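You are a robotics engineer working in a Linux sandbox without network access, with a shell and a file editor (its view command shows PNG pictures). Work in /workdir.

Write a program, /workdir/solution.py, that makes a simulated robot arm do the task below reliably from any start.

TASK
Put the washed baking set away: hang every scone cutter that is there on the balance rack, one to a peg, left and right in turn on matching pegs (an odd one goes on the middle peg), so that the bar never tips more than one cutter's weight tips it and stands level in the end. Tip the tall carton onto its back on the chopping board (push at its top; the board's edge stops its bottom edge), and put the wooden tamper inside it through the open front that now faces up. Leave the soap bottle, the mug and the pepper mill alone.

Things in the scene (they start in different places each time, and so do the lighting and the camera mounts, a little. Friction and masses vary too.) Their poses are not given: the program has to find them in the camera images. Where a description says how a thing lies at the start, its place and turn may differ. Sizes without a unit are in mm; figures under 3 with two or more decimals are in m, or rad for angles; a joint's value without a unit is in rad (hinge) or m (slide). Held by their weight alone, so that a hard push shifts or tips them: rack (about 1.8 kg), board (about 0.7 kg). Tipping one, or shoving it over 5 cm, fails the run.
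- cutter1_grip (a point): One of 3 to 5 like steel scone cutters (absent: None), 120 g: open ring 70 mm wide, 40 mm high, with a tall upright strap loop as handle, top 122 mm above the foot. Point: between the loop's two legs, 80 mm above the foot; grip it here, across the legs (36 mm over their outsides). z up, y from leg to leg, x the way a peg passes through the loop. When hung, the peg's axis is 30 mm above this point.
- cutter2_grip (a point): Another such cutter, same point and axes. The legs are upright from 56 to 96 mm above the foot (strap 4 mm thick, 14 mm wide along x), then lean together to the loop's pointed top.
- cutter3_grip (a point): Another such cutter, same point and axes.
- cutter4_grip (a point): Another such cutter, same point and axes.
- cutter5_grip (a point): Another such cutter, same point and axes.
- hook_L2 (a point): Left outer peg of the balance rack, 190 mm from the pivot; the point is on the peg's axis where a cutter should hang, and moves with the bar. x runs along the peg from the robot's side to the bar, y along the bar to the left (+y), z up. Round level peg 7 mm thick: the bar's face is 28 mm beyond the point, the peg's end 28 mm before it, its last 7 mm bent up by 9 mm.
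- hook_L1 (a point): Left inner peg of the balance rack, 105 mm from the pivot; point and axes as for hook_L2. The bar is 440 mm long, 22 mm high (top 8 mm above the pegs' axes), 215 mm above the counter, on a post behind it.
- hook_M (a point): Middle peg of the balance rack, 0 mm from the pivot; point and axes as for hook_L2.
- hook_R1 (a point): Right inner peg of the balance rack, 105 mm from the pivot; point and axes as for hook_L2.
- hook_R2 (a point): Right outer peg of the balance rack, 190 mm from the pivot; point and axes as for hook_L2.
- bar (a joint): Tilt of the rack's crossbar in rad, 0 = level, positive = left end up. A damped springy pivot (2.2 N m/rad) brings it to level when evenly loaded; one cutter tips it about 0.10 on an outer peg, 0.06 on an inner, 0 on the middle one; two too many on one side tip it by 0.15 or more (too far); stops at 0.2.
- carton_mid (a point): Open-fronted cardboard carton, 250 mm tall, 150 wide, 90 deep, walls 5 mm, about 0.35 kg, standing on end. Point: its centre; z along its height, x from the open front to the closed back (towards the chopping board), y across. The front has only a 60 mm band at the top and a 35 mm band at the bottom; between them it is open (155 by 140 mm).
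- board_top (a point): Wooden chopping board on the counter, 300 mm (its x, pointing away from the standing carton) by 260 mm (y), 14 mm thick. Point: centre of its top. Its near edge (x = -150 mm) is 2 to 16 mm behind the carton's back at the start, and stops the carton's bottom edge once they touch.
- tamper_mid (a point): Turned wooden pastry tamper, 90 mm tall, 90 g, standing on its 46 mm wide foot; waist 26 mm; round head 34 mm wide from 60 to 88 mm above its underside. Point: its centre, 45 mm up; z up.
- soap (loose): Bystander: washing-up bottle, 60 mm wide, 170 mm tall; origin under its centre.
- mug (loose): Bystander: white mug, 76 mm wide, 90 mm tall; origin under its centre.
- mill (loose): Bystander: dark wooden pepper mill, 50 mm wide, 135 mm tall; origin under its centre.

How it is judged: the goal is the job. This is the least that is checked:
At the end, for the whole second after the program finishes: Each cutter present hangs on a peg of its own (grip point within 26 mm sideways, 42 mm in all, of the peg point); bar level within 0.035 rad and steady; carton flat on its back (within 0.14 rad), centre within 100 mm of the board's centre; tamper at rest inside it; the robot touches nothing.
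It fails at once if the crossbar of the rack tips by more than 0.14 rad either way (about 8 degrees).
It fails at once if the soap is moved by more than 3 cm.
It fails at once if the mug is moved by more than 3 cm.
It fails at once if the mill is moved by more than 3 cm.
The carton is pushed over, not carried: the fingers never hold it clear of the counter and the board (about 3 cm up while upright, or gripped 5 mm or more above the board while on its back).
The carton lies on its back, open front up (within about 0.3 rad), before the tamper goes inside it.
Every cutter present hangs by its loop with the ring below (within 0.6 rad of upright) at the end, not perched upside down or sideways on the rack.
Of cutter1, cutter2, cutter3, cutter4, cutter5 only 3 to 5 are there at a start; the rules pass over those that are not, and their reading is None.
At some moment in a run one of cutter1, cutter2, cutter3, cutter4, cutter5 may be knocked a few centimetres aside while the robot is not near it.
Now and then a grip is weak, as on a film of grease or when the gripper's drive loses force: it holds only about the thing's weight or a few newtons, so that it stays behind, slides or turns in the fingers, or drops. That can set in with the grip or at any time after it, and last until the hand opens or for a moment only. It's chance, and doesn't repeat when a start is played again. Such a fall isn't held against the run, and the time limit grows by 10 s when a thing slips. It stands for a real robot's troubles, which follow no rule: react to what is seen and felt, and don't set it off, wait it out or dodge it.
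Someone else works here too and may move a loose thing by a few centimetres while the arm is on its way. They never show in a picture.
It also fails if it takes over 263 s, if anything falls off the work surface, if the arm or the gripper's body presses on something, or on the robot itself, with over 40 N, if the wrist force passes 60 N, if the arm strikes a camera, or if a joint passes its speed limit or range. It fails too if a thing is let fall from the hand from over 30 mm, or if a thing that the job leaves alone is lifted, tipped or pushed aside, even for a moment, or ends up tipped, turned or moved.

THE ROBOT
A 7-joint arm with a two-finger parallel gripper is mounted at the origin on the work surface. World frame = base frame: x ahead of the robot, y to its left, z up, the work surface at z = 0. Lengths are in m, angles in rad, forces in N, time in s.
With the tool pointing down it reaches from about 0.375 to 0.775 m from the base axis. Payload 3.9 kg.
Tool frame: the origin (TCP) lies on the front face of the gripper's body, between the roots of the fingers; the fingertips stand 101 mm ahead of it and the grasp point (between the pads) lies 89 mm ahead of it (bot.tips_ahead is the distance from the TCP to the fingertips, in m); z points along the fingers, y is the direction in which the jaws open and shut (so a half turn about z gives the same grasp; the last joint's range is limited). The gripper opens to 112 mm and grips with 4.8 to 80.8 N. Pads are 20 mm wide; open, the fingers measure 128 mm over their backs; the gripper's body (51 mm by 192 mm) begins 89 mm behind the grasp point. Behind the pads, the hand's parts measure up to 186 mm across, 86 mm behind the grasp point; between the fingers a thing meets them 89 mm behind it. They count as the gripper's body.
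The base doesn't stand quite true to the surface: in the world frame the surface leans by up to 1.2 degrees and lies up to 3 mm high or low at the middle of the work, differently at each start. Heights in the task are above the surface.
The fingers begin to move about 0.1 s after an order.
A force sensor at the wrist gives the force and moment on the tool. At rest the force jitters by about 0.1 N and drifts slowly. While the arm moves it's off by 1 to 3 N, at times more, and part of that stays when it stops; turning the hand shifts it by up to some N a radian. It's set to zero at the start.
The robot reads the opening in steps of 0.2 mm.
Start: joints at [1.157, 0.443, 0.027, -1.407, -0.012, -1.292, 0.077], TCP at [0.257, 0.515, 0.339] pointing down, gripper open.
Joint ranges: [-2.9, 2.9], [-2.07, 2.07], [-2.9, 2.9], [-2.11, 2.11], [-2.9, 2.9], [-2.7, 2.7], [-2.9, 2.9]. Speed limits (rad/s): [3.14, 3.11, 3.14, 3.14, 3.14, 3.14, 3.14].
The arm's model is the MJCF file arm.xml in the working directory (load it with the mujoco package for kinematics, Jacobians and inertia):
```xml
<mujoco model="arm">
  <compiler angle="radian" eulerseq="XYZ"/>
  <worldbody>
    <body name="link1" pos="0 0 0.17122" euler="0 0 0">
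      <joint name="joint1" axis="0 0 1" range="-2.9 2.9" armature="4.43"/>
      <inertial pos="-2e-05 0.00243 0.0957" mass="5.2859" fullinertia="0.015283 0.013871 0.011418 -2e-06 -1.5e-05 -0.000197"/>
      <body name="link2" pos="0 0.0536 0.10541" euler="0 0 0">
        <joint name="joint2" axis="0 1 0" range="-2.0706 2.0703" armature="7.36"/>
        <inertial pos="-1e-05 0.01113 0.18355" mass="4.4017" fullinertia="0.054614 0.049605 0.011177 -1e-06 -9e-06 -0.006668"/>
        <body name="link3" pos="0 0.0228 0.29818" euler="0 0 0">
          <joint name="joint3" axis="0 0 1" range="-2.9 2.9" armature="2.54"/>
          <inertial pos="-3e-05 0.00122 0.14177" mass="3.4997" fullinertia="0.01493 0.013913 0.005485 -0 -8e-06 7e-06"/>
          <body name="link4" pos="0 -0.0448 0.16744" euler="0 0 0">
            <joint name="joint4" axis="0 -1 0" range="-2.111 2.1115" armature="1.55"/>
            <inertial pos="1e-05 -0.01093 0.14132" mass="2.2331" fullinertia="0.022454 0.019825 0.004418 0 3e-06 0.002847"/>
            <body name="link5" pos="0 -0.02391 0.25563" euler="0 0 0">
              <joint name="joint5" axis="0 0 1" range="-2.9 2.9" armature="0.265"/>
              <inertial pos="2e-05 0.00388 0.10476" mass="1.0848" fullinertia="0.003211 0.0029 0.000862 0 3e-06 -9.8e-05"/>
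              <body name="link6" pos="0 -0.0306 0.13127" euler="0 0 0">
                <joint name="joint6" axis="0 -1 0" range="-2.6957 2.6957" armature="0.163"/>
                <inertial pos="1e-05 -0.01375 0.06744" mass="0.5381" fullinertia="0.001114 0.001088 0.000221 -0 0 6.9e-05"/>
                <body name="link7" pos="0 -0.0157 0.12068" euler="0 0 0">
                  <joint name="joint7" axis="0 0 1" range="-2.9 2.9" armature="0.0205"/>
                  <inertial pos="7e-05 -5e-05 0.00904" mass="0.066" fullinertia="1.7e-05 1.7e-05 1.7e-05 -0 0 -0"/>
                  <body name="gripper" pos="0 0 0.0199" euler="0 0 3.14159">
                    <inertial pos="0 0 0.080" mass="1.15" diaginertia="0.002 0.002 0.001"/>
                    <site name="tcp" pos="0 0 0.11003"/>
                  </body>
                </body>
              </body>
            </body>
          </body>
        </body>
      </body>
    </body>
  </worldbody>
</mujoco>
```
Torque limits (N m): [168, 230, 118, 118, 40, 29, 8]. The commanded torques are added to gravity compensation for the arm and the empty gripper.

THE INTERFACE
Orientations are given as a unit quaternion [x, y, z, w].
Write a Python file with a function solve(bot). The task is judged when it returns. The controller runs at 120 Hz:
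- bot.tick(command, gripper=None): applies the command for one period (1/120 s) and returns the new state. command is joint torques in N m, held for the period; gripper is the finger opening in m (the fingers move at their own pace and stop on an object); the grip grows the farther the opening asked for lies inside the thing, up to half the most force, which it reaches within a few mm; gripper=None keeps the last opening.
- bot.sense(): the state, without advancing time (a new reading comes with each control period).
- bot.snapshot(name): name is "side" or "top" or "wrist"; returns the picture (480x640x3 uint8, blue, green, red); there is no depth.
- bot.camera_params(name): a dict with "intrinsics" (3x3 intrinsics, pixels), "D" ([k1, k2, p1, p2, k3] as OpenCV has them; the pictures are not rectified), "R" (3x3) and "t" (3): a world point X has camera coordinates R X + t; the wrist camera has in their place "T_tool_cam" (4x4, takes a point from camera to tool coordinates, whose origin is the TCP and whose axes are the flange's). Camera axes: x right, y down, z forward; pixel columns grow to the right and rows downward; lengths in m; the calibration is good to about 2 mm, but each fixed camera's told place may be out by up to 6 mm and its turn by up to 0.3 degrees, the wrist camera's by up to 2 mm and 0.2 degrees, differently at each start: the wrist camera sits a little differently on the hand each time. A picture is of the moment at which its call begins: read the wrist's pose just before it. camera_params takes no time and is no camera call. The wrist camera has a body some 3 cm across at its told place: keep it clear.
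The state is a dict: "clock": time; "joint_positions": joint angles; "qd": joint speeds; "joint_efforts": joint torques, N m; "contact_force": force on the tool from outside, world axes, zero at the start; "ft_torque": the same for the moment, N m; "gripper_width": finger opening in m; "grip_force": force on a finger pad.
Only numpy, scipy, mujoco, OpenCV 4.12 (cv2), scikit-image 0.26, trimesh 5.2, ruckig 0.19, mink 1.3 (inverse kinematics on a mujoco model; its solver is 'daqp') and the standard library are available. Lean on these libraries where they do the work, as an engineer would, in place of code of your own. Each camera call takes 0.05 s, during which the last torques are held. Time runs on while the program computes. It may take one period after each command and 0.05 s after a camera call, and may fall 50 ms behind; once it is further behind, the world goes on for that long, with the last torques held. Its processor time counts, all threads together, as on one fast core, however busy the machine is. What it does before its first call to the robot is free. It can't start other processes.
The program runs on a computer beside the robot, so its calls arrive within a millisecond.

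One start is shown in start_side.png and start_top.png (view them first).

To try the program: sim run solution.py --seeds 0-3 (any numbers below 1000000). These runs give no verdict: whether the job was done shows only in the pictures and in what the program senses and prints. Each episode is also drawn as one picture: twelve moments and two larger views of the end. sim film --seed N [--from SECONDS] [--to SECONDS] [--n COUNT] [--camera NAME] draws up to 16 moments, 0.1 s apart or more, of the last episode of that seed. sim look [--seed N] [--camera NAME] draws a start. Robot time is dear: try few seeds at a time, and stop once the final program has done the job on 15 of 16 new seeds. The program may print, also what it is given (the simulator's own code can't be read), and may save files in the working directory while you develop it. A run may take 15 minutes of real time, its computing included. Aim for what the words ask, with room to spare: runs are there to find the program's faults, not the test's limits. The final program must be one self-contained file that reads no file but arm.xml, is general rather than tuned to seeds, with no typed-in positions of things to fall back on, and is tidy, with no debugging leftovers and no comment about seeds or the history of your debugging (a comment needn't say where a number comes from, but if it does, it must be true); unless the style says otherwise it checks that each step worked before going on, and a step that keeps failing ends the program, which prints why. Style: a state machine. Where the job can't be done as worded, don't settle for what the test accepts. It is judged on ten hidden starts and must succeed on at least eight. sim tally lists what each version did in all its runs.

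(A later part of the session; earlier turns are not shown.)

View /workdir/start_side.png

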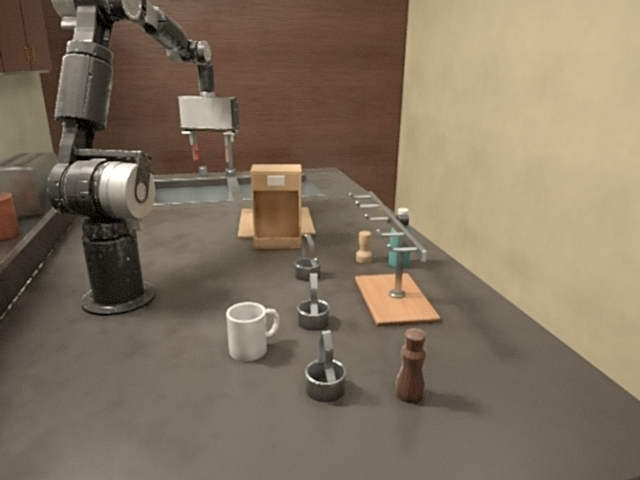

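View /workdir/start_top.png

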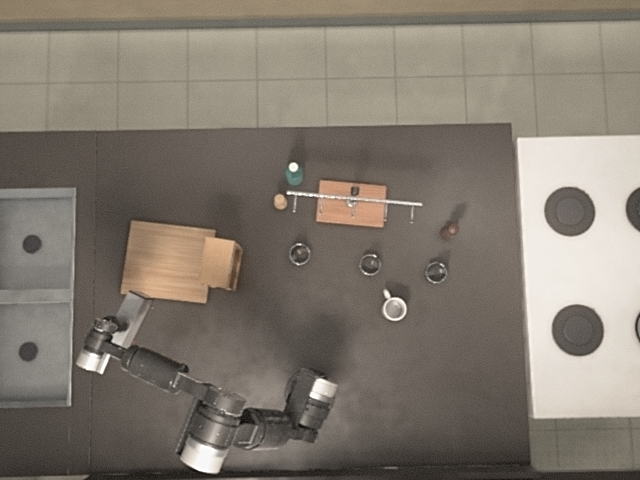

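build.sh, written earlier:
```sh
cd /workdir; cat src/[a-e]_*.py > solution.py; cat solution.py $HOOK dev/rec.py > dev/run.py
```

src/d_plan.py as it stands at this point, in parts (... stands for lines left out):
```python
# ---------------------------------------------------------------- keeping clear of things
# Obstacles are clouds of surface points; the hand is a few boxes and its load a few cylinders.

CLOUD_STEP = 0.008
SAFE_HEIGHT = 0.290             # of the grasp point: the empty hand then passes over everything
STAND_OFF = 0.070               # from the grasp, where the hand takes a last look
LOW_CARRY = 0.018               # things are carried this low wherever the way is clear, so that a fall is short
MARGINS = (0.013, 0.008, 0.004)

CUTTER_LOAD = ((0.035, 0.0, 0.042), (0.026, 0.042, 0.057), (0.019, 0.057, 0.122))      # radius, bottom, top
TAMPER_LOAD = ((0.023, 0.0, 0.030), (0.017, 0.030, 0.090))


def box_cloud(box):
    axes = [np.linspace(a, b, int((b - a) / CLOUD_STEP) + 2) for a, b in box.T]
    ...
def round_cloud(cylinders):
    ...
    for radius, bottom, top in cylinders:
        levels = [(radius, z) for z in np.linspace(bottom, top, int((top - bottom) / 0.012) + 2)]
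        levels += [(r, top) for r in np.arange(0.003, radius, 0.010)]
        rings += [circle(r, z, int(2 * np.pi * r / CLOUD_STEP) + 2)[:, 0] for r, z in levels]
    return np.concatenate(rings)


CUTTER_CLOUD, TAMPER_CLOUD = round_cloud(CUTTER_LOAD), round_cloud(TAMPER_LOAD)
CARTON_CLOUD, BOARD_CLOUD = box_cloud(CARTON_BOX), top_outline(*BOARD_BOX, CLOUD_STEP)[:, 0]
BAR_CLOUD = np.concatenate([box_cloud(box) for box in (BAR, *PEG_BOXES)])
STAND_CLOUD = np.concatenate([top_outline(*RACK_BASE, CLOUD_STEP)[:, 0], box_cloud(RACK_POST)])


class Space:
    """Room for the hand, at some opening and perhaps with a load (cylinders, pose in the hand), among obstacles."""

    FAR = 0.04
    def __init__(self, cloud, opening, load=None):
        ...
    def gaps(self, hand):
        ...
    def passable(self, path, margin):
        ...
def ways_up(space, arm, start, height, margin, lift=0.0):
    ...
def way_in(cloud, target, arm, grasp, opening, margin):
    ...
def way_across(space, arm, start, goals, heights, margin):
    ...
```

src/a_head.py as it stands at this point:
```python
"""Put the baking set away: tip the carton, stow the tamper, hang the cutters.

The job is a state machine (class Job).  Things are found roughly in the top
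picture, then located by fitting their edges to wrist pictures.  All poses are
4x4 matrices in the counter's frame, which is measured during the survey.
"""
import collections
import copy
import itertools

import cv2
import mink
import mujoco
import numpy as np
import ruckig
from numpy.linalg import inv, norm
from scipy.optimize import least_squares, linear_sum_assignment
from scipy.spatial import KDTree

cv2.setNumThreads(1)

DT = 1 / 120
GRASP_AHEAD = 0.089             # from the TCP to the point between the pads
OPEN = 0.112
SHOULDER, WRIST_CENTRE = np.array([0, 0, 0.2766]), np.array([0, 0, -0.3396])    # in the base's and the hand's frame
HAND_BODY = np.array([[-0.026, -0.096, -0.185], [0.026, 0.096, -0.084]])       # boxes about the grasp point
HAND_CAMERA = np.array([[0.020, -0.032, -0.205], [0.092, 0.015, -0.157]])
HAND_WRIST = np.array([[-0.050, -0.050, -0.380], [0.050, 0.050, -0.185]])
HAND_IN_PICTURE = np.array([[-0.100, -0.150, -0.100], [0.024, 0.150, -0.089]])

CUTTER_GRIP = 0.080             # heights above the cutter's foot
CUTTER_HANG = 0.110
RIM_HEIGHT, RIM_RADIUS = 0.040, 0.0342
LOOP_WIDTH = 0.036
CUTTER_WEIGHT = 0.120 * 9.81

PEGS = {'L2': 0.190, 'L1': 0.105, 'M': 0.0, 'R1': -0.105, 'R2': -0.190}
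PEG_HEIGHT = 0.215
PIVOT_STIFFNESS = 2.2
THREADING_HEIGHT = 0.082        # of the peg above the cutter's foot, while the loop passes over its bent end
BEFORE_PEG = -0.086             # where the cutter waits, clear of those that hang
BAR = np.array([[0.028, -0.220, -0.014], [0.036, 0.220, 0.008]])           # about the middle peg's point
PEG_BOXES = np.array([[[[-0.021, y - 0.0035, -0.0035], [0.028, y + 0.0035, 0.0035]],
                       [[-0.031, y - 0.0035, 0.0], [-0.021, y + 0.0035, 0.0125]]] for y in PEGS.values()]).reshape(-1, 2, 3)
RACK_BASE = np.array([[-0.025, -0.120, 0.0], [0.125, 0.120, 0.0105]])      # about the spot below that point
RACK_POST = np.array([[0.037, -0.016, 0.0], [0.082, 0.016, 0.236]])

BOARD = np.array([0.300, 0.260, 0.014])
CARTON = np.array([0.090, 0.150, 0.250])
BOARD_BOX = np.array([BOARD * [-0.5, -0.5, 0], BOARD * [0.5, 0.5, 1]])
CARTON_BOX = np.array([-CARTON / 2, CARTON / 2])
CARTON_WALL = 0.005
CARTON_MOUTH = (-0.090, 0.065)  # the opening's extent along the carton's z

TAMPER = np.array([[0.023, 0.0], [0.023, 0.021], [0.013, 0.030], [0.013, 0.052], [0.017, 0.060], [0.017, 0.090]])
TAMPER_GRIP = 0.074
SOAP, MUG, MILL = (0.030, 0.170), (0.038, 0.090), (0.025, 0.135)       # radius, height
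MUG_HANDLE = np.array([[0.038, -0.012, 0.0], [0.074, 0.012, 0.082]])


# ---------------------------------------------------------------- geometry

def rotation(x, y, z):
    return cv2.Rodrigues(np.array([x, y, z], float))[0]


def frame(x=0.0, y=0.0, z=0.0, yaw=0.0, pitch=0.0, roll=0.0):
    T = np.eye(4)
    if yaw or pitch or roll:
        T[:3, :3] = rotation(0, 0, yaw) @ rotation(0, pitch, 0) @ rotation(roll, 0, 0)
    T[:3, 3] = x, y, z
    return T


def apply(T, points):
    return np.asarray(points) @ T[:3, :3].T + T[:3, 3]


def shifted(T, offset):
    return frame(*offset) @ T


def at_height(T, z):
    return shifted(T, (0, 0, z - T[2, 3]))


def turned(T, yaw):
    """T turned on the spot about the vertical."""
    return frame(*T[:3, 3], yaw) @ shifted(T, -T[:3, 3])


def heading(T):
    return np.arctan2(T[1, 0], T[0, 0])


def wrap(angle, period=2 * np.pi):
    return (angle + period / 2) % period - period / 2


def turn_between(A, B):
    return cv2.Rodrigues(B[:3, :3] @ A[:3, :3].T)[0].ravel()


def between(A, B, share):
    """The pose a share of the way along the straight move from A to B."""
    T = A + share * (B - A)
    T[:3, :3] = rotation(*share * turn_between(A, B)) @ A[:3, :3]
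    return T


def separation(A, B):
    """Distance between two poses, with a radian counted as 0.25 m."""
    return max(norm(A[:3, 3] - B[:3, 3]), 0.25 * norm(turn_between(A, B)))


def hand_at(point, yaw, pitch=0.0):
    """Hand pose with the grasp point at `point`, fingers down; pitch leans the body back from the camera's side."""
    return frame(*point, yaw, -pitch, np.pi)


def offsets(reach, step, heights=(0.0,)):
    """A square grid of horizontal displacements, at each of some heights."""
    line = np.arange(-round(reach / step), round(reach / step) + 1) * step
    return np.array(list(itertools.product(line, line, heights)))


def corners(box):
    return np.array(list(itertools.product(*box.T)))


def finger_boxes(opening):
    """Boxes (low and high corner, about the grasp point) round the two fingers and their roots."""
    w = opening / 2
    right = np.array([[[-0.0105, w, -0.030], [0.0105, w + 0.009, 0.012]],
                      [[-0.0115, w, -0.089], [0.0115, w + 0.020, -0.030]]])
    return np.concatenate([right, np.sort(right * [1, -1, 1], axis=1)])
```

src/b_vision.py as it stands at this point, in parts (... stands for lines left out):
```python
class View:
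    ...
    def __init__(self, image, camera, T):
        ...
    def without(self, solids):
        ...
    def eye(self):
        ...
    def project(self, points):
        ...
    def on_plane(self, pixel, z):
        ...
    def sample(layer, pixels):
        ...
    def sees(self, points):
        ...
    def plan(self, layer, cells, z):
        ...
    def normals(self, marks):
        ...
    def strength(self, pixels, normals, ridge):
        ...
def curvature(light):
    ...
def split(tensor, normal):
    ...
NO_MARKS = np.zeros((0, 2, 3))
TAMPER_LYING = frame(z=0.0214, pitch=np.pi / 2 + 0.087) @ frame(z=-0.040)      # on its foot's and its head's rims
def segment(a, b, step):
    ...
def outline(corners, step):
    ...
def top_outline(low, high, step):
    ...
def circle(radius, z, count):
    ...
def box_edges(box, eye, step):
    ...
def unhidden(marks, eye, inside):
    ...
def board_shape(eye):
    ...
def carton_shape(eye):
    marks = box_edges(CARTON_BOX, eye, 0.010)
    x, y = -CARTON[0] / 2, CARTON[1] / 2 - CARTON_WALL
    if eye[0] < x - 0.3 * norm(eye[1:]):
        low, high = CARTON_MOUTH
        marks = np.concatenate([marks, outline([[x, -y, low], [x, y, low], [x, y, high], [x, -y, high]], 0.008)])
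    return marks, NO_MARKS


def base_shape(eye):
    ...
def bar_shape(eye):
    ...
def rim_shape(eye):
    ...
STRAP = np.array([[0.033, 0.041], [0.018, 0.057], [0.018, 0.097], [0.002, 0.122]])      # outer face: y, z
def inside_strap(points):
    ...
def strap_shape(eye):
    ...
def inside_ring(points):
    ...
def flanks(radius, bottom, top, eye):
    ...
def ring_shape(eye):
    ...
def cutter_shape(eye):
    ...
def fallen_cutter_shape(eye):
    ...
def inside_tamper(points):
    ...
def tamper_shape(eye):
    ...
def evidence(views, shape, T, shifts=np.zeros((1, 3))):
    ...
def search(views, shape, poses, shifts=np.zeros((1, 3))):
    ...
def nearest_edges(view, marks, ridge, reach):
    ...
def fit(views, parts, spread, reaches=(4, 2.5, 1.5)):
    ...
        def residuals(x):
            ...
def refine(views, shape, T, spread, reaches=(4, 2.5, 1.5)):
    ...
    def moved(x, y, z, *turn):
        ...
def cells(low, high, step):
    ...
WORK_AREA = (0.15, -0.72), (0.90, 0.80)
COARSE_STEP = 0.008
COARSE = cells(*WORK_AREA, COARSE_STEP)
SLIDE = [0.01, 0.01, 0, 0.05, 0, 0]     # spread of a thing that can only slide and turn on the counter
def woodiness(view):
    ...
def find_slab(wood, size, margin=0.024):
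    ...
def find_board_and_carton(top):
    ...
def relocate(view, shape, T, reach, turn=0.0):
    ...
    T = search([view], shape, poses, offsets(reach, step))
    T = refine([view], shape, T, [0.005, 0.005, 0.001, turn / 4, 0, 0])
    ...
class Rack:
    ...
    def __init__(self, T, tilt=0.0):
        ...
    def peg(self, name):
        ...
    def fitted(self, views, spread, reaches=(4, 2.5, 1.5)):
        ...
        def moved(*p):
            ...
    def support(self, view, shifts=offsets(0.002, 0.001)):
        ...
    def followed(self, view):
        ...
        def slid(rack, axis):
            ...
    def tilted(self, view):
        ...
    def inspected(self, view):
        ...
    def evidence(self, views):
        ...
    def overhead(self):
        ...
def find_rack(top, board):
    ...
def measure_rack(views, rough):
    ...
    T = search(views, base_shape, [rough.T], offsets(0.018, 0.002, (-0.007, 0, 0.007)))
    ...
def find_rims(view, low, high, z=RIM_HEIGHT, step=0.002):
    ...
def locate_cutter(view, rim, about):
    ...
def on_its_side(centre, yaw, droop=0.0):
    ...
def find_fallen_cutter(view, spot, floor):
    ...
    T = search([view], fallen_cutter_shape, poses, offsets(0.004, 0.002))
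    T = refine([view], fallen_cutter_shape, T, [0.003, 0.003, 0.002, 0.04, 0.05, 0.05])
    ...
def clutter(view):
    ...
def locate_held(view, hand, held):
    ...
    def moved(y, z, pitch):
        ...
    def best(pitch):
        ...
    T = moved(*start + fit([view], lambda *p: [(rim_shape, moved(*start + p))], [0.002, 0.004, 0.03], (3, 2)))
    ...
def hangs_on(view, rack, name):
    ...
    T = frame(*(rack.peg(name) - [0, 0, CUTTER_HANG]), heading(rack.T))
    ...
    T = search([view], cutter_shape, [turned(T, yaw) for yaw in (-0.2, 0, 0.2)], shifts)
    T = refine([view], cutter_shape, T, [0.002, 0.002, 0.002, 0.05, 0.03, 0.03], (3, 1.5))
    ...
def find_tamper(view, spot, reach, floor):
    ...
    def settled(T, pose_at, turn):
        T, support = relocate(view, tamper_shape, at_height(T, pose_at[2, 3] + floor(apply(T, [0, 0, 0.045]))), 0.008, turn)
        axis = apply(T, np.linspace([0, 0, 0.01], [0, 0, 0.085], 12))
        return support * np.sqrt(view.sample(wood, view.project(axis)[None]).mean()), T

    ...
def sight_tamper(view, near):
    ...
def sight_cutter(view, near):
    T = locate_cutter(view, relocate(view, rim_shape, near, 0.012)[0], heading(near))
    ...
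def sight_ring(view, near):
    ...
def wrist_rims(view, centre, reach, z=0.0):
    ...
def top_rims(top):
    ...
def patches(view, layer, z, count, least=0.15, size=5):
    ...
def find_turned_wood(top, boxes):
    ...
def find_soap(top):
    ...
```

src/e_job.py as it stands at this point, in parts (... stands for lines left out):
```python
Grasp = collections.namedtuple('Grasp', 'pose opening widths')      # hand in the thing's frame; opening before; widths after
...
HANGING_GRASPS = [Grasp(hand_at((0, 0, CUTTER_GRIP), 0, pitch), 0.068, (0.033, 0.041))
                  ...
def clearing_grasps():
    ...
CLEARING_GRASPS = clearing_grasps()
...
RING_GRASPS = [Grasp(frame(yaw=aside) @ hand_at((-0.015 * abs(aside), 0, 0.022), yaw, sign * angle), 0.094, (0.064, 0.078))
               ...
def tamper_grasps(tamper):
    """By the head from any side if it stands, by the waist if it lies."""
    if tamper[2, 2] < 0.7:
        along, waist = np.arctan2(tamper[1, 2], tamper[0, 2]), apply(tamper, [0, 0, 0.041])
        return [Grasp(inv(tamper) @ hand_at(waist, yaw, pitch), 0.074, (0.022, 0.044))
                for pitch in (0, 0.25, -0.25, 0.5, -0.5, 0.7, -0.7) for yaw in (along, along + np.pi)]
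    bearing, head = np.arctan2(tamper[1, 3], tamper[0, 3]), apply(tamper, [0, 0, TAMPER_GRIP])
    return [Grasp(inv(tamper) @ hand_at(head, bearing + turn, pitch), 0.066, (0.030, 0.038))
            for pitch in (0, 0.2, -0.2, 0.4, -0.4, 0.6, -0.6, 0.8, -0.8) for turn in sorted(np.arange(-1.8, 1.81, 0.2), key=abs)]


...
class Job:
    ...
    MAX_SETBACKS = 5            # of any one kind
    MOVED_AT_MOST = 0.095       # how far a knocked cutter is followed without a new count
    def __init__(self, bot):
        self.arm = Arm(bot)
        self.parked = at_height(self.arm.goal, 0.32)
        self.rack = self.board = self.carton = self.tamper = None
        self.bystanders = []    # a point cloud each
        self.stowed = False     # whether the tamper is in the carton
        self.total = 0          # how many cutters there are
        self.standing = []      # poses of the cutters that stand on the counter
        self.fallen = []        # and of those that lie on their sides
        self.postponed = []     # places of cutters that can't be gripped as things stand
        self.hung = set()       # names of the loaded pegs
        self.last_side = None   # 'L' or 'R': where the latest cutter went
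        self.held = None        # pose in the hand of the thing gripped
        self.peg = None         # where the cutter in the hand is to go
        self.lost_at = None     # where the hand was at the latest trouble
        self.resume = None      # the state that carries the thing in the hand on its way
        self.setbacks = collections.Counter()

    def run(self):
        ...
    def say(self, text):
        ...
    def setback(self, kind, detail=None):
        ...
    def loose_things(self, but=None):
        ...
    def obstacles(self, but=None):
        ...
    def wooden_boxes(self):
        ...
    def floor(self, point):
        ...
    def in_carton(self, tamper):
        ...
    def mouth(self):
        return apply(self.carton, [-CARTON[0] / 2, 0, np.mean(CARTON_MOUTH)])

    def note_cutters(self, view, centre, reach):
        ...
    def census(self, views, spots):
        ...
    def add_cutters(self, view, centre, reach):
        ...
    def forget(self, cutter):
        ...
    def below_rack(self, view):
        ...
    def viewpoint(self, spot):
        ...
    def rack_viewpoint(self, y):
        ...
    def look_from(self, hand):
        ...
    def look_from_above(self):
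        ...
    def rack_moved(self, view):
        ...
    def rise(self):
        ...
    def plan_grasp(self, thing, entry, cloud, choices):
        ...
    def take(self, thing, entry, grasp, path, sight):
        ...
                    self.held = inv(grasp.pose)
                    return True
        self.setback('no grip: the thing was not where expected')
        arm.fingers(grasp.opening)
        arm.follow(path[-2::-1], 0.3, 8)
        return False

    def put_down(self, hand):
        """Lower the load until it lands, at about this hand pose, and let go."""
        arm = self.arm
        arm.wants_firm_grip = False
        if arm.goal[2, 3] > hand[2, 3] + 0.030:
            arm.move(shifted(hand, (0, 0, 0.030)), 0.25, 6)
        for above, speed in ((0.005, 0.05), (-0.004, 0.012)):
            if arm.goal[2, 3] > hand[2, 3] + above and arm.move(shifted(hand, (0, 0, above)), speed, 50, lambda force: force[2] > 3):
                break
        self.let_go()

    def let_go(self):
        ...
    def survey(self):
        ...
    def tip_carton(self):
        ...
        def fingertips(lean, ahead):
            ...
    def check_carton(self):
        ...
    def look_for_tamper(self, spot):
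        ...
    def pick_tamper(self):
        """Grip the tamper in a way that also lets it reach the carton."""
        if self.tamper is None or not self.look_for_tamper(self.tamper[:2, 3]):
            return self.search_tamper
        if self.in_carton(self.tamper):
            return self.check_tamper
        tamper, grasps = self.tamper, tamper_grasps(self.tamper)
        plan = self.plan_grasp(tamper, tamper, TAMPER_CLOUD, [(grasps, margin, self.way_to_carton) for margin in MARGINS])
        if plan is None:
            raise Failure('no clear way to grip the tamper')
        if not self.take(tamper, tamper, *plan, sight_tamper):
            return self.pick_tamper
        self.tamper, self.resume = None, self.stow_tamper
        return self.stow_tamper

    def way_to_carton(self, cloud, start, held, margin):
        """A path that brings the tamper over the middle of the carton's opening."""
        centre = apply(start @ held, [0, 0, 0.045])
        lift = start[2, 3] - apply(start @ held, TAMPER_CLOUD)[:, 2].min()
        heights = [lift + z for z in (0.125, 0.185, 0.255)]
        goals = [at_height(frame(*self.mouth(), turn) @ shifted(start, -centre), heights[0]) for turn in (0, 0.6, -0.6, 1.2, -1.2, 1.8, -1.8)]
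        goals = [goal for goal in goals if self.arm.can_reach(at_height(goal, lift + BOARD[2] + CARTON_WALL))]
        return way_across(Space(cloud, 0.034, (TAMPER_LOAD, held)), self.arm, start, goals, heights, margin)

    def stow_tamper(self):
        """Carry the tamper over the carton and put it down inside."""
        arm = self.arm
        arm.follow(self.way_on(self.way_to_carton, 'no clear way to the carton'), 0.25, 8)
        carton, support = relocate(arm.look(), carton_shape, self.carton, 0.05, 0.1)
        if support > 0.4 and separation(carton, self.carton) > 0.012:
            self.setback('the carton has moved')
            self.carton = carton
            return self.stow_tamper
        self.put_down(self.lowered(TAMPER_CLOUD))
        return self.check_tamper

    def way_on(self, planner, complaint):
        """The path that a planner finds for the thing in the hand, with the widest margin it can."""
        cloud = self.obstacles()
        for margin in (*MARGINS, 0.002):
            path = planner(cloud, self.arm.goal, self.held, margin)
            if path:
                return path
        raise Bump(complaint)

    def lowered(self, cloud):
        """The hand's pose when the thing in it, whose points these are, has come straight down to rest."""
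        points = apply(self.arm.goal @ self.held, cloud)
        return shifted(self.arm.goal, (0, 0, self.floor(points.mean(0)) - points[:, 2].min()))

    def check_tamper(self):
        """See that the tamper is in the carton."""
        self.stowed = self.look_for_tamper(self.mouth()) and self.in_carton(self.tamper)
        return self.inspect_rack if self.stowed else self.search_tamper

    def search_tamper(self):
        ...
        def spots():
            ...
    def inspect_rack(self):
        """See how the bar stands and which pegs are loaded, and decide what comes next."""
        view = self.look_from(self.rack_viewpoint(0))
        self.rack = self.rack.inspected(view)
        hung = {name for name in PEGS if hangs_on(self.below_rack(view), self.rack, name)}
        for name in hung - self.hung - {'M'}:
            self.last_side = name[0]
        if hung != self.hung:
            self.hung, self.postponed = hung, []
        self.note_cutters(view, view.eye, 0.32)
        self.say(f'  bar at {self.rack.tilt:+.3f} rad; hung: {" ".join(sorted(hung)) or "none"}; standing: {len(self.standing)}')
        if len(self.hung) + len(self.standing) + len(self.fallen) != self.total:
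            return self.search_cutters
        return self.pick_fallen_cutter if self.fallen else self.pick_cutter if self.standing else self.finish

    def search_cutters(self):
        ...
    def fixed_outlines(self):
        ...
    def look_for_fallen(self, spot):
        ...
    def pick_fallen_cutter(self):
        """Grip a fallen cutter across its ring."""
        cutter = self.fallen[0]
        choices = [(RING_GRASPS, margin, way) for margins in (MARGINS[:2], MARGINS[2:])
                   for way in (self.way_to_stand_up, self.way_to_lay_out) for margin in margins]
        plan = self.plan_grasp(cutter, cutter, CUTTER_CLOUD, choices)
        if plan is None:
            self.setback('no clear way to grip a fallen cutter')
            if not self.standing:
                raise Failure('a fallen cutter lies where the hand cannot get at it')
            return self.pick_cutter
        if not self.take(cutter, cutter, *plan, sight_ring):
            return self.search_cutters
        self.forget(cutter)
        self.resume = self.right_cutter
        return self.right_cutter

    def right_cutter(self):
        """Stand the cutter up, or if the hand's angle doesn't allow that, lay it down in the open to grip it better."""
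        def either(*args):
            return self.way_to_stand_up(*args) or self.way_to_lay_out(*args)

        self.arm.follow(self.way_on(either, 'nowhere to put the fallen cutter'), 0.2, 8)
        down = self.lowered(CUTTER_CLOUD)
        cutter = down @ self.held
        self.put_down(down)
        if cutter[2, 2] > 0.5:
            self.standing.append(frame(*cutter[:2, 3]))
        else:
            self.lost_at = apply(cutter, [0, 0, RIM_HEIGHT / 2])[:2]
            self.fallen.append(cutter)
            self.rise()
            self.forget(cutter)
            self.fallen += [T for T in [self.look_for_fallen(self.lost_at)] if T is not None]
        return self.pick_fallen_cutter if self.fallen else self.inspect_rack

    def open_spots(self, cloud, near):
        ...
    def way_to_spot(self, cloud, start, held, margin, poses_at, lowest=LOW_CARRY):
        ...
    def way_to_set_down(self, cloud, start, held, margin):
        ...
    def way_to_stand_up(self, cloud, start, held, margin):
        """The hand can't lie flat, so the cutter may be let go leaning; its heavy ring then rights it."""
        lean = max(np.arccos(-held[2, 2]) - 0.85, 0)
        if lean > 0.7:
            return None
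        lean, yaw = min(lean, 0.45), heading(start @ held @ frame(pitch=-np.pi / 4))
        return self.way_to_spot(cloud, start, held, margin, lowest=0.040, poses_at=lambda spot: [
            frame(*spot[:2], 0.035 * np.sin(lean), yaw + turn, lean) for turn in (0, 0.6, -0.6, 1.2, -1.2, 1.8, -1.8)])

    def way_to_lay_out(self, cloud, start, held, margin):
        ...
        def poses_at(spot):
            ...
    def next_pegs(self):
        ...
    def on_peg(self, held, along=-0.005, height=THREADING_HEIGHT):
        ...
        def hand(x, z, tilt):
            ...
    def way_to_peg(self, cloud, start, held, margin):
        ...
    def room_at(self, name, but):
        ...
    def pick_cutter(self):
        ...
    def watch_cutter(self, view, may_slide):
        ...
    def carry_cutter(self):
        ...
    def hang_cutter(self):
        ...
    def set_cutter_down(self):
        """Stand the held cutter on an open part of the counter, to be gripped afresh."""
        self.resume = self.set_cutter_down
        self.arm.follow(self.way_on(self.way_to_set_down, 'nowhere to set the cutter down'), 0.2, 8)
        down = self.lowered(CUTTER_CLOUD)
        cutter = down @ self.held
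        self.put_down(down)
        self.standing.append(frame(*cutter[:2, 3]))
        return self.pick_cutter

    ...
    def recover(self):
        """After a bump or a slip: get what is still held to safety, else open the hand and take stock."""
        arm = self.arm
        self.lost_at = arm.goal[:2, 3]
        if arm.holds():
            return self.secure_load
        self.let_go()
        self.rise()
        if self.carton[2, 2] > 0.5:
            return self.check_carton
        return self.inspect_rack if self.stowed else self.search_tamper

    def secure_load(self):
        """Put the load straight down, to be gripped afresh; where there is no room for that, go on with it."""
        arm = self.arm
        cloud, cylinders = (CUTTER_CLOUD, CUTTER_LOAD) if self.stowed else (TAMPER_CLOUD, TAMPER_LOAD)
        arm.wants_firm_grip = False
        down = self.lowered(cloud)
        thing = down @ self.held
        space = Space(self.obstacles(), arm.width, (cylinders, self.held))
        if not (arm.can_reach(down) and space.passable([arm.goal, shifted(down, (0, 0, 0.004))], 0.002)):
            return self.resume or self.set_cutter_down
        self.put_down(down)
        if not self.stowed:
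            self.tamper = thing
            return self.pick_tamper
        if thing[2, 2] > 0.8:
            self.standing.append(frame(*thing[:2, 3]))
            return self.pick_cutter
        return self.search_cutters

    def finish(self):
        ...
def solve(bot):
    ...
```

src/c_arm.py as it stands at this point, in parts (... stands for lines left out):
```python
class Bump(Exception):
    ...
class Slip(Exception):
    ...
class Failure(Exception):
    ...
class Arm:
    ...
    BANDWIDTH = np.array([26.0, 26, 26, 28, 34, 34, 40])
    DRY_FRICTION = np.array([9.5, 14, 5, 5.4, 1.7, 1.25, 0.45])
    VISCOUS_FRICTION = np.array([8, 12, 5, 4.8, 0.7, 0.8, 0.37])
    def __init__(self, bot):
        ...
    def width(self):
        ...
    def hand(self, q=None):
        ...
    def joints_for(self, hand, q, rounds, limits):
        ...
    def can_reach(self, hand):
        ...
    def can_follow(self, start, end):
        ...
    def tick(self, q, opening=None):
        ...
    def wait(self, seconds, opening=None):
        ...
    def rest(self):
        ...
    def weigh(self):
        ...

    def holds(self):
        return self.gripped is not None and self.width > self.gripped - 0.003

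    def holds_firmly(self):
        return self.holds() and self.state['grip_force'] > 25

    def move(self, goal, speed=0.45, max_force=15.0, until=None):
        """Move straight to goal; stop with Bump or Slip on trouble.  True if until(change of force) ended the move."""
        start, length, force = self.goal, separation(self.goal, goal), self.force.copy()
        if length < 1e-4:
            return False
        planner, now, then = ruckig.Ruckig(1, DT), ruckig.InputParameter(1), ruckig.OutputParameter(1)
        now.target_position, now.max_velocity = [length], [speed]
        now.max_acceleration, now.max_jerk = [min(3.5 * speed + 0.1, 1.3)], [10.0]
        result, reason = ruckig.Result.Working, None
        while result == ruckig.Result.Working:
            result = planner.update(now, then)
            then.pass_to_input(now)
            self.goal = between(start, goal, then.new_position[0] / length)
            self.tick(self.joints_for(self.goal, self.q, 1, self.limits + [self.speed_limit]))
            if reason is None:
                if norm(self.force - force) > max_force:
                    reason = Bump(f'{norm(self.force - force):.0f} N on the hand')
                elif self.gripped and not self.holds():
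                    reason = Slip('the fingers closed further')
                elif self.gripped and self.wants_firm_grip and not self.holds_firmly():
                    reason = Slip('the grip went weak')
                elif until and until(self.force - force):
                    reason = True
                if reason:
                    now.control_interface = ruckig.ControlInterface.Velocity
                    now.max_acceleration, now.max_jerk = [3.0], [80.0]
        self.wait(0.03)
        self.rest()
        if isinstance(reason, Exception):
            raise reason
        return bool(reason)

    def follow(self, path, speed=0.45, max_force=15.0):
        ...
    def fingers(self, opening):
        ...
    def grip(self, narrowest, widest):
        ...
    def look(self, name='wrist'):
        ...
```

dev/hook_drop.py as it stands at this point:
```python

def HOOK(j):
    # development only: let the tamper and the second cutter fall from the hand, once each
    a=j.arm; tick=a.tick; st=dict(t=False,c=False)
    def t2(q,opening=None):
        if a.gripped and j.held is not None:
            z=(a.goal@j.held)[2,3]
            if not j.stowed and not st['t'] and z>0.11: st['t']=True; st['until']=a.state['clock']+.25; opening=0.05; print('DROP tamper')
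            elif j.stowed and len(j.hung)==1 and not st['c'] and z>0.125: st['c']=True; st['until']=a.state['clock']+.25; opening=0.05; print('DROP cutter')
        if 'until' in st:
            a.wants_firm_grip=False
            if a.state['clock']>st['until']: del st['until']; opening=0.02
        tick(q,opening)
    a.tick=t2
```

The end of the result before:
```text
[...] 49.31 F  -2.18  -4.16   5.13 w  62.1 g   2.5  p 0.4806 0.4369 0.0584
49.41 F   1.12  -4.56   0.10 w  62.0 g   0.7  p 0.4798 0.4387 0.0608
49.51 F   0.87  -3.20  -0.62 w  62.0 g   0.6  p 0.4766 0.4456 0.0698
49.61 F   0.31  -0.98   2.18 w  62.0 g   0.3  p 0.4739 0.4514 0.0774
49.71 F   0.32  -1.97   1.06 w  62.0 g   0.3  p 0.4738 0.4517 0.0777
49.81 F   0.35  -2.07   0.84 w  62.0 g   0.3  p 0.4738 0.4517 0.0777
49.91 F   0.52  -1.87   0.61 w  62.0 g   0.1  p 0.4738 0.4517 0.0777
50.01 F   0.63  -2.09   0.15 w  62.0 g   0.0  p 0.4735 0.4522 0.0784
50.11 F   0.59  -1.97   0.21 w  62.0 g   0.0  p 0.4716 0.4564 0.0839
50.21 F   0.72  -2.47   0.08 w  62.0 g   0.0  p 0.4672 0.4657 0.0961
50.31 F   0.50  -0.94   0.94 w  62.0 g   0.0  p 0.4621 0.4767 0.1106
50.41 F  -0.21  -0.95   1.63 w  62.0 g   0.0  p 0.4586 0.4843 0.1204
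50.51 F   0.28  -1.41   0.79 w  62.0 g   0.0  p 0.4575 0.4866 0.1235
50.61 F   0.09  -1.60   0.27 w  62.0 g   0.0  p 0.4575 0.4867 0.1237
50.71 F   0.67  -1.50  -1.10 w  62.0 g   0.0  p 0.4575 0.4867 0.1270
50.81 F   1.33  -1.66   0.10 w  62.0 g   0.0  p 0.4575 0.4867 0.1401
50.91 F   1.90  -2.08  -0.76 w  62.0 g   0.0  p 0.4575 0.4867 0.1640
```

```bash
cd /workdir && python3 - <<'P'
def sub(f,a,b):
    s=open(f).read(); assert s.count(a)==1,(f,a,s.count(a)); open(f,'w').write(s.replace(a,b))
sub('src/d_plan.py','''CUTTER_CLOUD, TAMPER_CLOUD = round_cloud(CUTTER_LOAD), round_cloud(TAMPER_LOAD)
CARTON_CLOUD, BOARD_CLOUD = box_cloud(CARTON_BOX), top_outline(*BOARD_BOX, CLOUD_STEP)[:, 0]
''','''def carton_cloud():
    points = box_cloud(CARTON_BOX)
    x, y, z = points.T
    in_mouth = (x == CARTON_BOX[0, 0]) & (np.abs(y) < MOUTH[1, 1]) & (z > MOUTH[0, 2]) & (z < MOUTH[2, 2])
    return np.concatenate([points[~in_mouth], outline(MOUTH, CLOUD_STEP)[:, 0]])


CUTTER_CLOUD, TAMPER_CLOUD = round_cloud(CUTTER_LOAD), round_cloud(TAMPER_LOAD)
CARTON_CLOUD, BOARD_CLOUD = carton_cloud(), top_outline(*BOARD_BOX, CLOUD_STEP)[:, 0]
''')
sub('src/a_head.py','''CARTON_MOUTH = (-0.090, 0.065)  # the opening's extent along the carton's z
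''','''MOUTH = np.array([[-0.045, -0.07, -0.09], [-0.045, 0.07, -0.09], [-0.045, 0.07, 0.065], [-0.045, -0.07, 0.065]])
''')
sub('src/b_vision.py','''    x, y = -CARTON[0] / 2, CARTON[1] / 2 - CARTON_WALL
    if eye[0] < x - 0.3 * norm(eye[1:]):
        low, high = CARTON_MOUTH
        marks = np.concatenate([marks, outline([[x, -y, low], [x, y, low], [x, y, high], [x, -y, high]], 0.008)])
''','''    if eye[0] < MOUTH[0, 0] - 0.3 * norm(eye[1:]):
        marks = np.concatenate([marks, outline(MOUTH, 0.008)])
''')
f='src/e_job.py'
sub(f,"apply(self.carton, [-CARTON[0] / 2, 0, np.mean(CARTON_MOUTH)])","apply(self.carton, MOUTH.mean(0))")
sub(f,'''    """By the head from any side if it stands, by the waist if it lies."""
    if tamper[2, 2] < 0.7:
        along, waist = np.arctan2(tamper[1, 2], tamper[0, 2]), apply(tamper, [0, 0, 0.041])
        return [Grasp(inv(tamper) @ hand_at(waist, yaw, pitch), 0.074, (0.022, 0.044))
                for pitch in (0, 0.25, -0.25, 0.5, -0.5, 0.7, -0.7) for yaw in (along, along + np.pi)]
''','''    """By the head from any side if it stands; across its waist, head or foot if it lies."""
    if tamper[2, 2] < 0.7:
        along = np.arctan2(tamper[1, 2], tamper[0, 2])
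        places = ((0.041, 0.066, (0.022, 0.044)), (TAMPER_GRIP, 0.056, (0.030, 0.038)), (0.013, 0.068, (0.040, 0.050)))
        return [Grasp(inv(tamper) @ frame(*apply(tamper, [0, 0, z]) + [0, 0, 0.025 * abs(roll)], yaw, 0, roll)
                      @ hand_at((0, 0, 0), 0, pitch), opening, widths)
                for roll in (0, 0.25, -0.25) for pitch in (0, 0.25, -0.25, 0.5, -0.5, 0.75, -0.75)
                for z, opening, widths in places for yaw in (along, along + np.pi)]
''')
sub(f,'''        """A path that brings the tamper over the middle of the carton's opening."""
        centre = apply(start @ held, [0, 0, 0.045])
        lift = start[2, 3] - apply(start @ held, TAMPER_CLOUD)[:, 2].min()
        heights = [lift + z for z in (0.125, 0.185, 0.255)]
        goals = [at_height(frame(*self.mouth(), turn) @ shifted(start, -centre), heights[0]) for turn in (0, 0.6, -0.6, 1.2, -1.2, 1.8, -1.8)]
        goals = [goal for goal in goals if self.arm.can_reach(at_height(goal, lift + BOARD[2] + CARTON_WALL))]
        return way_across(Space(cloud, 0.034, (TAMPER_LOAD, held)), self.arm, start, goals, heights, margin)
''','''        """A path that brings the tamper over the middle of the carton's opening, with room for the hand to go down."""
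        opened, straight = Space(cloud, 0.072), hand_at(start[:3, 3], heading(start))

        def goals():
            for share, turn in itertools.product((0, 0.5, 1), TURNS):
                hand = turned(between(start, straight, share), turn)
                over = shifted(hand, self.mouth() - apply(hand @ held, TAMPER_MID))
                down = self.lowered(over, held, TAMPER_CLOUD)
                if opened.gaps(down)[0] > 0.006 and self.arm.can_reach(down):
                    yield shifted(down, (0, 0, OVER_CARTON - BOARD[2] - CARTON_WALL))

        lift = start[2, 3] - apply(start @ held, TAMPER_CLOUD)[:, 2].min()
        heights = [lift + OVER_CARTON + more for more in (0, 0.06, 0.13)]
        return way_across(Space(cloud, 0.040, (TAMPER_LOAD, held)), self.arm, start, goals(), heights, margin)
''')
sub(f,'''    def lowered(self, cloud):
        """The hand's pose when the thing in it, whose points these are, has come straight down to rest."""
        points = apply(self.arm.goal @ self.held, cloud)
        return shifted(self.arm.goal, (0, 0, self.floor(points.mean(0)) - points[:, 2].min()))

''','')
s=open(f).read()
i=s.index('    def way_on(self'); j=s.index('    def check_tamper')
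way_on=s[i:j]; s=s[:i]+s[j:]
s=s.replace('''    def put_down(self, hand):''',way_on+'''    def lowered(self, hand, held, cloud):
        """The hand's pose when the thing in it, whose points these are, has come straight down to rest."""
        points = apply(hand @ held, cloud)
        return shifted(hand, (0, 0, self.floor(points.mean(0)) - points[:, 2].min()))

    def put_down(self, hand):''')
s=s.replace('self.lowered(TAMPER_CLOUD)','self.lowered(arm.goal, self.held, TAMPER_CLOUD)').replace('self.lowered(CUTTER_CLOUD)','self.lowered(self.arm.goal, self.held, CUTTER_CLOUD)').replace('self.lowered(cloud)','self.lowered(arm.goal, self.held, cloud)')
s=s.replace('(0, 0.6, -0.6, 1.2, -1.2, 1.8, -1.8)','TURNS').replace('[0, 0, 0.045]','TAMPER_MID')
open(f,'w').write(s)
sub('src/b_vision.py','[0, 0, 0.045]','TAMPER_MID')
sub('src/a_head.py','TAMPER_GRIP = 0.074\n','TAMPER_MID, TAMPER_GRIP = np.array([0, 0, 0.045]), 0.074\n')
sub('src/d_plan.py','MARGINS = (0.013, 0.008, 0.004)\n','''OVER_CARTON = 0.125             # how high the tamper is carried
MARGINS = (0.013, 0.008, 0.004)
TURNS = (0, 0.6, -0.6, 1.2, -1.2, 1.8, -1.8)        # tried on a load whose heading doesn't matter
''')
# stage bookkeeping
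sub(f,'''        self.stowed = False     # whether the tamper is in the carton
''','''        self.stage = 'carton'   # what is being worked on: 'carton', 'tamper' or 'cutters'
        self.stowed = False     # whether the tamper is in the carton
''')
sub(f,'''        """Grip the tamper in a way that also lets it reach the carton."""
''','''        """Grip the tamper in a way that also lets it reach the carton; if there is none, hang the cutters first."""
        self.stage = 'tamper'
''')
sub(f,'''        if plan is None:
            raise Failure('no clear way to grip the tamper')
''','''        if plan is None:
            self.setback('no clear way to grip the tamper')
            return self.inspect_rack
''')
sub(f,'''        view = self.look_from(self.rack_viewpoint(0))
        self.rack = self.rack.inspected(view)
''','''        self.stage = 'cutters'
        view = self.look_from(self.rack_viewpoint(0))
        self.rack = self.rack.inspected(view)
''')
sub(f,'''        return self.pick_fallen_cutter if self.fallen else self.pick_cutter if self.standing else self.finish
''','''        if self.fallen or self.standing:
            return self.pick_fallen_cutter if self.fallen else self.pick_cutter
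        return self.finish if self.stowed else self.pick_tamper
''')
sub(f,'''        if arm.holds():
            return self.secure_load
        self.let_go()
        self.rise()
        if self.carton[2, 2] > 0.5:
            return self.check_carton
        return self.inspect_rack if self.stowed else self.search_tamper
''','''        if arm.gripped and not arm.holds() and arm.caught_again():
            if self.stage == 'cutters':         # it now hangs by the narrowing top of its loop
                self.held, self.resume = self.held @ frame(z=inv(self.held)[2, 3] - 0.112), None
        if arm.holds():
            return self.secure_load
        self.let_go()
        self.rise()
        return {'carton': self.check_carton, 'tamper': self.search_tamper, 'cutters': self.inspect_rack}[self.stage]
''')
sub(f,"(CUTTER_CLOUD, CUTTER_LOAD) if self.stowed else (TAMPER_CLOUD, TAMPER_LOAD)","(TAMPER_CLOUD, TAMPER_LOAD) if self.stage == 'tamper' else (CUTTER_CLOUD, CUTTER_LOAD)")
sub(f,"""        if not self.stowed:
            self.tamper = thing""","""        if self.stage == 'tamper':
            self.tamper = thing""")
sub('src/c_arm.py','''    def move(self, goal''','''    def caught_again(self):
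        """After the fingers have closed further: whether they have come to rest on the thing once more."""
        self.wait(0.3)
        if self.state['grip_force'] > 0.5:
            self.gripped = self.width
        return self.holds()

    def move(self, goal''')
P
sed -i 's/if not j.stowed and/if j.stage=="tamper" and/; s/elif j.stowed and/elif j.stage=="cutters" and/' dev/hook_drop.py
cat dev/mc2.py dev/mc.py
```

```text
import sys; A=sys.argv[1:]; sys.argv=sys.argv[:1]
exec(open('dev/mc.py').read())
for s in range(int(A[0]),int(A[1])):
  for rep in range(2):
    rng=np.random.default_rng(s*10+rep); j=job(s); tam=j.tamper; j.tamper=None
    j.standing.sort(key=lambda T:-apply(inv(j.rack.T),T[:3,3])[0]); n=rng.integers(len(j.standing)); j.standing=j.standing[n+1:]; j.hung=set(['L1','R1','L2','R2'][:n])
    cl=j.obstacles()
    while 1:
        p=apply(j.rack.T,[rng.normal(-.09,.06),rng.uniform(-.28,.28),0]); T=on_its_side(p,rng.uniform(-3.14,3.14))
        if KDTree(cl).query(apply(T,CUTTER_CLOUD))[0].min()>.003 and not j.floor(p): break
    out='%d %s r%.2f dir%.1f'%(s,(apply(inv(j.rack.T),p)[:2]*1e3).astype(int),norm(p),np.arctan2(T[1,2],T[0,2])-heading(j.rack.T))
    for it in range(3):
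        j.fallen=[T]; t=time.process_time()
        choices = [(RING_GRASPS, margin, way) for margins in (MARGINS[:2], MARGINS[2:]) for way in (j.way_to_stand_up, j.way_to_lay_out) for margin in margins]
        pl=j.plan_grasp(T,T,CUTTER_CLOUD,choices); t=time.process_time()-t
        if pl is None: out+=' FAIL %.1fs'%t; break
        j.fallen=[]; j.arm.goal=pl[1][-1]; j.held=inv(pl[0].pose); t1=time.process_time()
        path=j.way_on(lambda *a: j.way_to_stand_up(*a) or j.way_to_lay_out(*a),''); T=shifted(path[-1]@j.held,(0,0,-.018))
        out+=' b%.1f z%d lean%.2f %.1f+%.1fs'%(np.arccos(-j.held[2,2]),1e3*path[-2][2,3],np.arccos(T[2,2]),t,time.process_time()-t1)
        if T[2,2]>.5: break
    j=job(s); j.tamper=None; cl=j.obstacles()
    while 1:
        p=tam[:3,3]+[*rng.normal(0,.05,2),0]; T=frame(*p,rng.uniform(-3,3))@TAMPER_LYING
        if KDTree(cl).query(apply(T,TAMPER_CLOUD))[0].min()>.003 and not j.floor(p): break
    j.tamper=T;t=time.process_time(); pl=j.plan_grasp(T,T,TAMPER_CLOUD,[(tamper_grasps(T),m,j.way_to_carton) for m in MARGINS])
    print(out,'| tamper',(apply(inv(j.rack.T),p)[:2]*1e3).astype(int),'r%.2f'%norm(p),'ok' if pl else 'FAIL','%.1fs'%(time.process_time()-t),flush=True)
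import sys,time,pickle,os
os.environ['OMP_NUM_THREADS']=os.environ['OPENBLAS_NUM_THREADS']='1'
exec(open('solution.py').read())
np.set_printoptions(precision=3,suppress=True,linewidth=170)
C=pickle.load(open('data/s6.pkl','rb'))['cams']
class Bot:
    def camera_params(s,n): return C[n]
    def sense(s): return dict(clock=0,joint_positions=np.array([1.157, 0.443, 0.027, -1.407, -0.012, -1.292, 0.077]),gripper_width=.112)
LAY=pickle.load(open('data/layouts.pkl','rb'))
def job(s):
    l=LAY[s]; j=Job(Bot()); j.rack=Rack(l['rack']); j.board=l['board']
    j.carton=at_height(l['carton']@frame(.165,pitch=np.pi/2),.059)
    for (r,h),P in ((SOAP,l['soap']),(MILL,l['mill']),(MUG,l['mug'])): j.bystanders+=[round_cloud([(r+.006,0,h)])+[*p,0] for p in P]
    j.standing=[frame(*p) for p in l['cut'] if p[1]<.3 and p[0]>.31]; j.tamper=frame(*l['tam'][0]); return j
def desc(g): return '(z%.0f yaw%.2f p%.2f)'%(g.pose[2,3]*1e3,heading(g.pose),np.arcsin(g.pose[2,0]))
def plan_cutter(j,rim,yaw):
    cutter=frame(*rim[:3,3],heading(j.rack.T)+wrap(yaw-heading(j.rack.T),np.pi))
    hanging = [(HANGING_GRASPS if j.peg else [], margin, j.way_to_peg) for margin in MARGINS]
    clearing = [(CLEARING_GRASPS, margin, j.way_to_set_down) for margin in MARGINS]
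    return cutter,j.plan_grasp(cutter, rim, CUTTER_CLOUD, hanging[:2] + clearing[:2] + hanging[2:] + clearing[2:])
if __name__=='__main__' and len(sys.argv)>2:
  for s in range(int(sys.argv[1]),int(sys.argv[2])):
    rng=np.random.default_rng(s); j=job(s); t=time.process_time(); T=j.tamper
    p=j.plan_grasp(T,T,TAMPER_CLOUD,[(tamper_grasps(T),m,j.way_to_carton) for m in MARGINS])
    out='%d tamper %s %.1fs |'%(s,desc(p[0]) if p else 'FAIL',time.process_time()-t); j.tamper=None
    T=j.standing[rng.integers(len(j.standing))]; a=rng.uniform(0,6.28); q=T[:2,3]+.05*np.array([np.cos(a),np.sin(a)])
    cl=j.obstacles(but=T); cl=cl[cl[:,2]<.045]
    if norm(cl[:,:2]-q,axis=1).min()>.035 and not j.floor(np.r_[q,0]): T[:2,3]=q
    yaws={id(T):rng.uniform(-.7,.7) for T in j.standing}; keep=list(j.standing)
    for it in range(9):
        if not j.standing: break
        queue = sorted(j.standing, key=lambda T: norm(apply(inv(j.rack.T), T[:3, 3])[:2] * [1, 0.1] - [0.06, 0]))
        ch=[(T,n) for T in queue for n in j.next_pegs() if j.room_at(n,T)]
        rim,j.peg=ch[0] if ch else (queue[0],None); t=time.process_time()
        cutter,p=plan_cutter(j,rim,yaws[id(rim)]); t=time.process_time()-t; j.forget(rim); rel=(apply(inv(j.rack.T),rim[:3,3])[:2]*1e3).astype(int)
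        if p is None: out+=' FAIL%s r%.2f yaw%.2f %.1fs'%(rel,norm(rim[:2,3]),heading(cutter)-heading(j.rack.T),t); continue
        j.arm.goal=p[1][-1]; j.held=inv(p[0].pose)
        if any(p[0] is g for g in HANGING_GRASPS):
            path=j.way_on(j.way_to_peg,''); out+=' %s p%.1f z%d %.1fs'%(j.peg,np.arcsin(p[0].pose[2,0]),1e3*(path[-2]@j.held)[2,3],t)
            j.hung.add(j.peg); j.last_side=j.peg[0]; j.rack=Rack(j.rack.T,-sum(PEGS[n] for n in j.hung)*.535)
        else:
            path=j.way_on(j.way_to_set_down,''); T=path[-1]@j.held; N=frame(*T[:2,3]); keep.append(N); yaws[id(N)]=heading(T); j.standing.append(N)
            out+=' CLEAR%s%s r%.2f %.1fs'%(rel,desc(p[0]),norm(rim[:2,3]),t)
    print(out,flush=True)
```

```bash
cd /workdir && python3 - <<'P'
def sub(f,a,b):
    s=open(f).read(); assert s.count(a)==1,(f,a,s.count(a)); open(f,'w').write(s.replace(a,b))
sub('src/e_job.py','''        if arm.gripped and not arm.holds() and arm.caught_again():
            if self.stage == 'cutters':         # it now hangs by the narrowing top of its loop
                self.held, self.resume = self.held @ frame(z=inv(self.held)[2, 3] - 0.112), None
''','''        if arm.gripped and not arm.holds() and arm.caught_again():
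            if self.stage == 'cutters' and arm.width < LOOP_WIDTH:      # it now hangs by the narrowing top of its loop
                self.held, self.resume = self.held @ frame(z=inv(self.held)[2, 3] - 0.112), None
''')
P
sh build.sh; nproc; (python3 dev/mc2.py 100 110 > a1.txt 2>&1 & python3 dev/mc2.py 110 120 > a2.txt 2>&1 & python3 dev/mc.py 100 120 > a3.txt 2>&1 & python3 dev/mc.py 120 140 > a4.txt 2>&1 ; wait); cat a1.txt a2.txt | sed 's/.*| //' ; cut -c1-60 a3.txt a4.txt; grep -c FAIL a3.txt a4.txt
```

```text
4
tamper [-33 225] r0.61 ok 1.2s
tamper [-111  251] r0.54 ok 0.5s
tamper [ 61 251] r0.72 ok 2.8s
tamper [101 353] r0.78 ok 0.5s
tamper [  7 362] r0.59 ok 0.5s
tamper [ 43 272] r0.61 ok 0.4s
tamper [233 437] r0.82 ok 0.6s
tamper [148 300] r0.72 ok 0.5s
tamper [ 86 167] r0.69 ok 0.5s
tamper [117 175] r0.72 ok 2.9s
tamper [ 29 296] r0.58 ok 0.4s
tamper [-18 283] r0.53 ok 0.5s
tamper [-88 291] r0.53 ok 1.2s
tamper [ 41 296] r0.66 ok 0.5s
tamper [-106  247] r0.57 ok 0.5s
tamper [-59 282] r0.62 ok 1.3s
tamper [-15 327] r0.68 ok 0.4s
tamper [ 52 274] r0.73 ok 1.2s
tamper [-208  288] r0.55 ok 0.5s
tamper [-86 348] r0.69 ok 0.4s
tamper [ 26 283] r0.61 ok 0.4s
tamper [ 67 319] r0.66 ok 0.4s
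tamper [-50 526] r0.65 ok 0.5s
tamper [-25 491] r0.66 ok 0.5s
tamper [-65 260] r0.61 ok 0.4s
tamper [-122  253] r0.56 ok 0.5s
tamper [ 83 255] r0.55 ok 0.4s
tamper [174 191] r0.63 ok 0.4s
tamper [109 293] r0.60 ok 0.5s
tamper [180 330] r0.68 ok 0.4s
tamper [200 405] r0.78 ok 0.5s
tamper [110 435] r0.70 ok 0.4s
tamper [-104  389] r0.57 ok 0.5s
tamper [ 37 326] r0.69 ok 0.4s
tamper [ 45 240] r0.66 ok 2.1s
tamper [104 240] r0.72 ok 0.6s
tamper [-33 294] r0.66 ok 0.5s
tamper [-110  345] r0.59 ok 0.4s
tamper [-73 386] r0.71 ok 0.3s
tamper [-63 396] r0.72 ok 0.3s
100 tamper (z74 yaw1.44 p0.00) 0.3s | L1 p0.1 z133 0.2s R1 p
101 tamper (z74 yaw0.39 p0.00) 0.4s | L1 p0.0 z133 0.1s R1 p
102 tamper (z74 yaw0.29 p0.00) 0.3s | L1 p0.1 z133 0.2s R1 p
103 tamper (z74 yaw0.19 p0.00) 0.4s | L1 p0.0 z133 0.8s CLEA
104 tamper (z74 yaw0.21 p-0.20) 0.7s | L1 p0.2 z18 0.1s R1 p
105 tamper (z74 yaw0.30 p0.00) 0.4s | CLEAR[-73  39](z86 yaw
106 tamper (z74 yaw-0.10 p0.00) 0.4s | L1 p0.3 z133 0.2s R1 
107 tamper (z74 yaw0.16 p0.00) 0.3s | L1 p0.0 z18 0.1s R1 p0
108 tamper (z74 yaw-0.70 p0.00) 0.4s | L1 p0.1 z18 0.1s R1 p
109 tamper (z74 yaw0.11 p0.00) 0.4s | L1 p0.0 z18 0.1s R1 p0
110 tamper (z74 yaw0.76 p0.00) 0.3s | L1 p0.0 z18 0.1s R1 p0
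111 tamper (z74 yaw0.31 p0.00) 0.3s | L1 p0.2 z133 0.6s R1 p
112 tamper (z74 yaw-0.07 p0.00) 0.4s | L1 p0.4 z133 0.6s R1 
113 tamper (z74 yaw0.22 p0.00) 0.3s | L1 p0.0 z133 1.5s CLEA
114 tamper (z74 yaw0.23 p0.00) 0.4s | L1 p0.3 z133 1.2s CLEA
115 tamper (z74 yaw0.18 p0.00) 0.3s | CLEAR[ 29 184](z86 yaw
116 tamper (z74 yaw0.35 p0.00) 0.4s | L1 p0.5 z133 0.2s R1 p
117 tamper (z74 yaw-1.30 p0.40) 1.2s | L1 p0.1 z18 0.1s R1 p
118 tamper (z74 yaw0.26 p0.00) 0.3s | L1 p0.5 z133 0.5s R1 p
119 tamper (z74 yaw0.38 p0.00) 0.3s | L1 p0.1 z133 0.8s R1 p
120 tamper (z74 yaw0.55 p0.00) 0.4s | L1 p0.1 z133 0.1s R1 p
121 tamper (z74 yaw0.40 p0.00) 0.4s | CLEAR[ 44 190](z86 yaw
122 tamper (z74 yaw0.29 p0.00) 0.3s | L1 p0.2 z133 0.7s R1 p
123 tamper (z74 yaw1.30 p0.00) 0.4s | L1 p0.0 z55 0.2s R1 p0
124 tamper (z74 yaw0.40 p0.00) 0.3s | L1 p0.1 z18 0.1s R1 p0
125 tamper (z74 yaw0.33 p0.00) 0.3s | L1 p0.0 z133 0.2s R1 p
126 tamper (z74 yaw0.49 p0.00) 0.4s | CLEAR[ -88 -312](z107 
127 tamper (z74 yaw0.19 p0.00) 0.3s | L1 p0.1 z133 0.2s R1 p
128 tamper (z74 yaw-0.84 p0.40) 2.3s | L1 p0.0 z18 0.1s R1 p
129 tamper (z74 yaw-0.04 p0.00) 0.3s | L1 p0.1 z132 0.1s R1 
130 tamper (z74 yaw0.22 p-0.20) 4.5s | L1 p0.0 z55 0.7s R1 p
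131 tamper (z74 yaw0.10 p0.00) 0.3s | L1 p0.0 z132 0.6s R1 p
132 tamper (z74 yaw0.14 p0.00) 0.4s | CLEAR[-40 202](z107 ya
133 tamper (z74 yaw0.25 p0.00) 0.4s | L1 p0.1 z18 0.2s R1 p-
134 tamper (z74 yaw0.54 p0.00) 0.4s | L1 p0.0 z133 0.6s R1 p
135 tamper (z74 yaw1.04 p0.00) 0.3s | L1 p0.1 z55 0.7s R1 p0
136 tamper (z74 yaw0.26 p0.00) 0.3s | L1 p0.0 z133 0.1s R1 p
137 tamper (z74 yaw0.17 p0.00) 0.3s | L1 p0.3 z260 0.9s R1 p
138 tamper (z74 yaw0.35 p0.00) 0.3s | L1 p0.1 z18 0.1s R1 p0
139 tamper (z74 yaw1.76 p0.00) 0.4s | L1 p0.0 z132 0.8s R1 p
a3.txt:0
a4.txt:0
```

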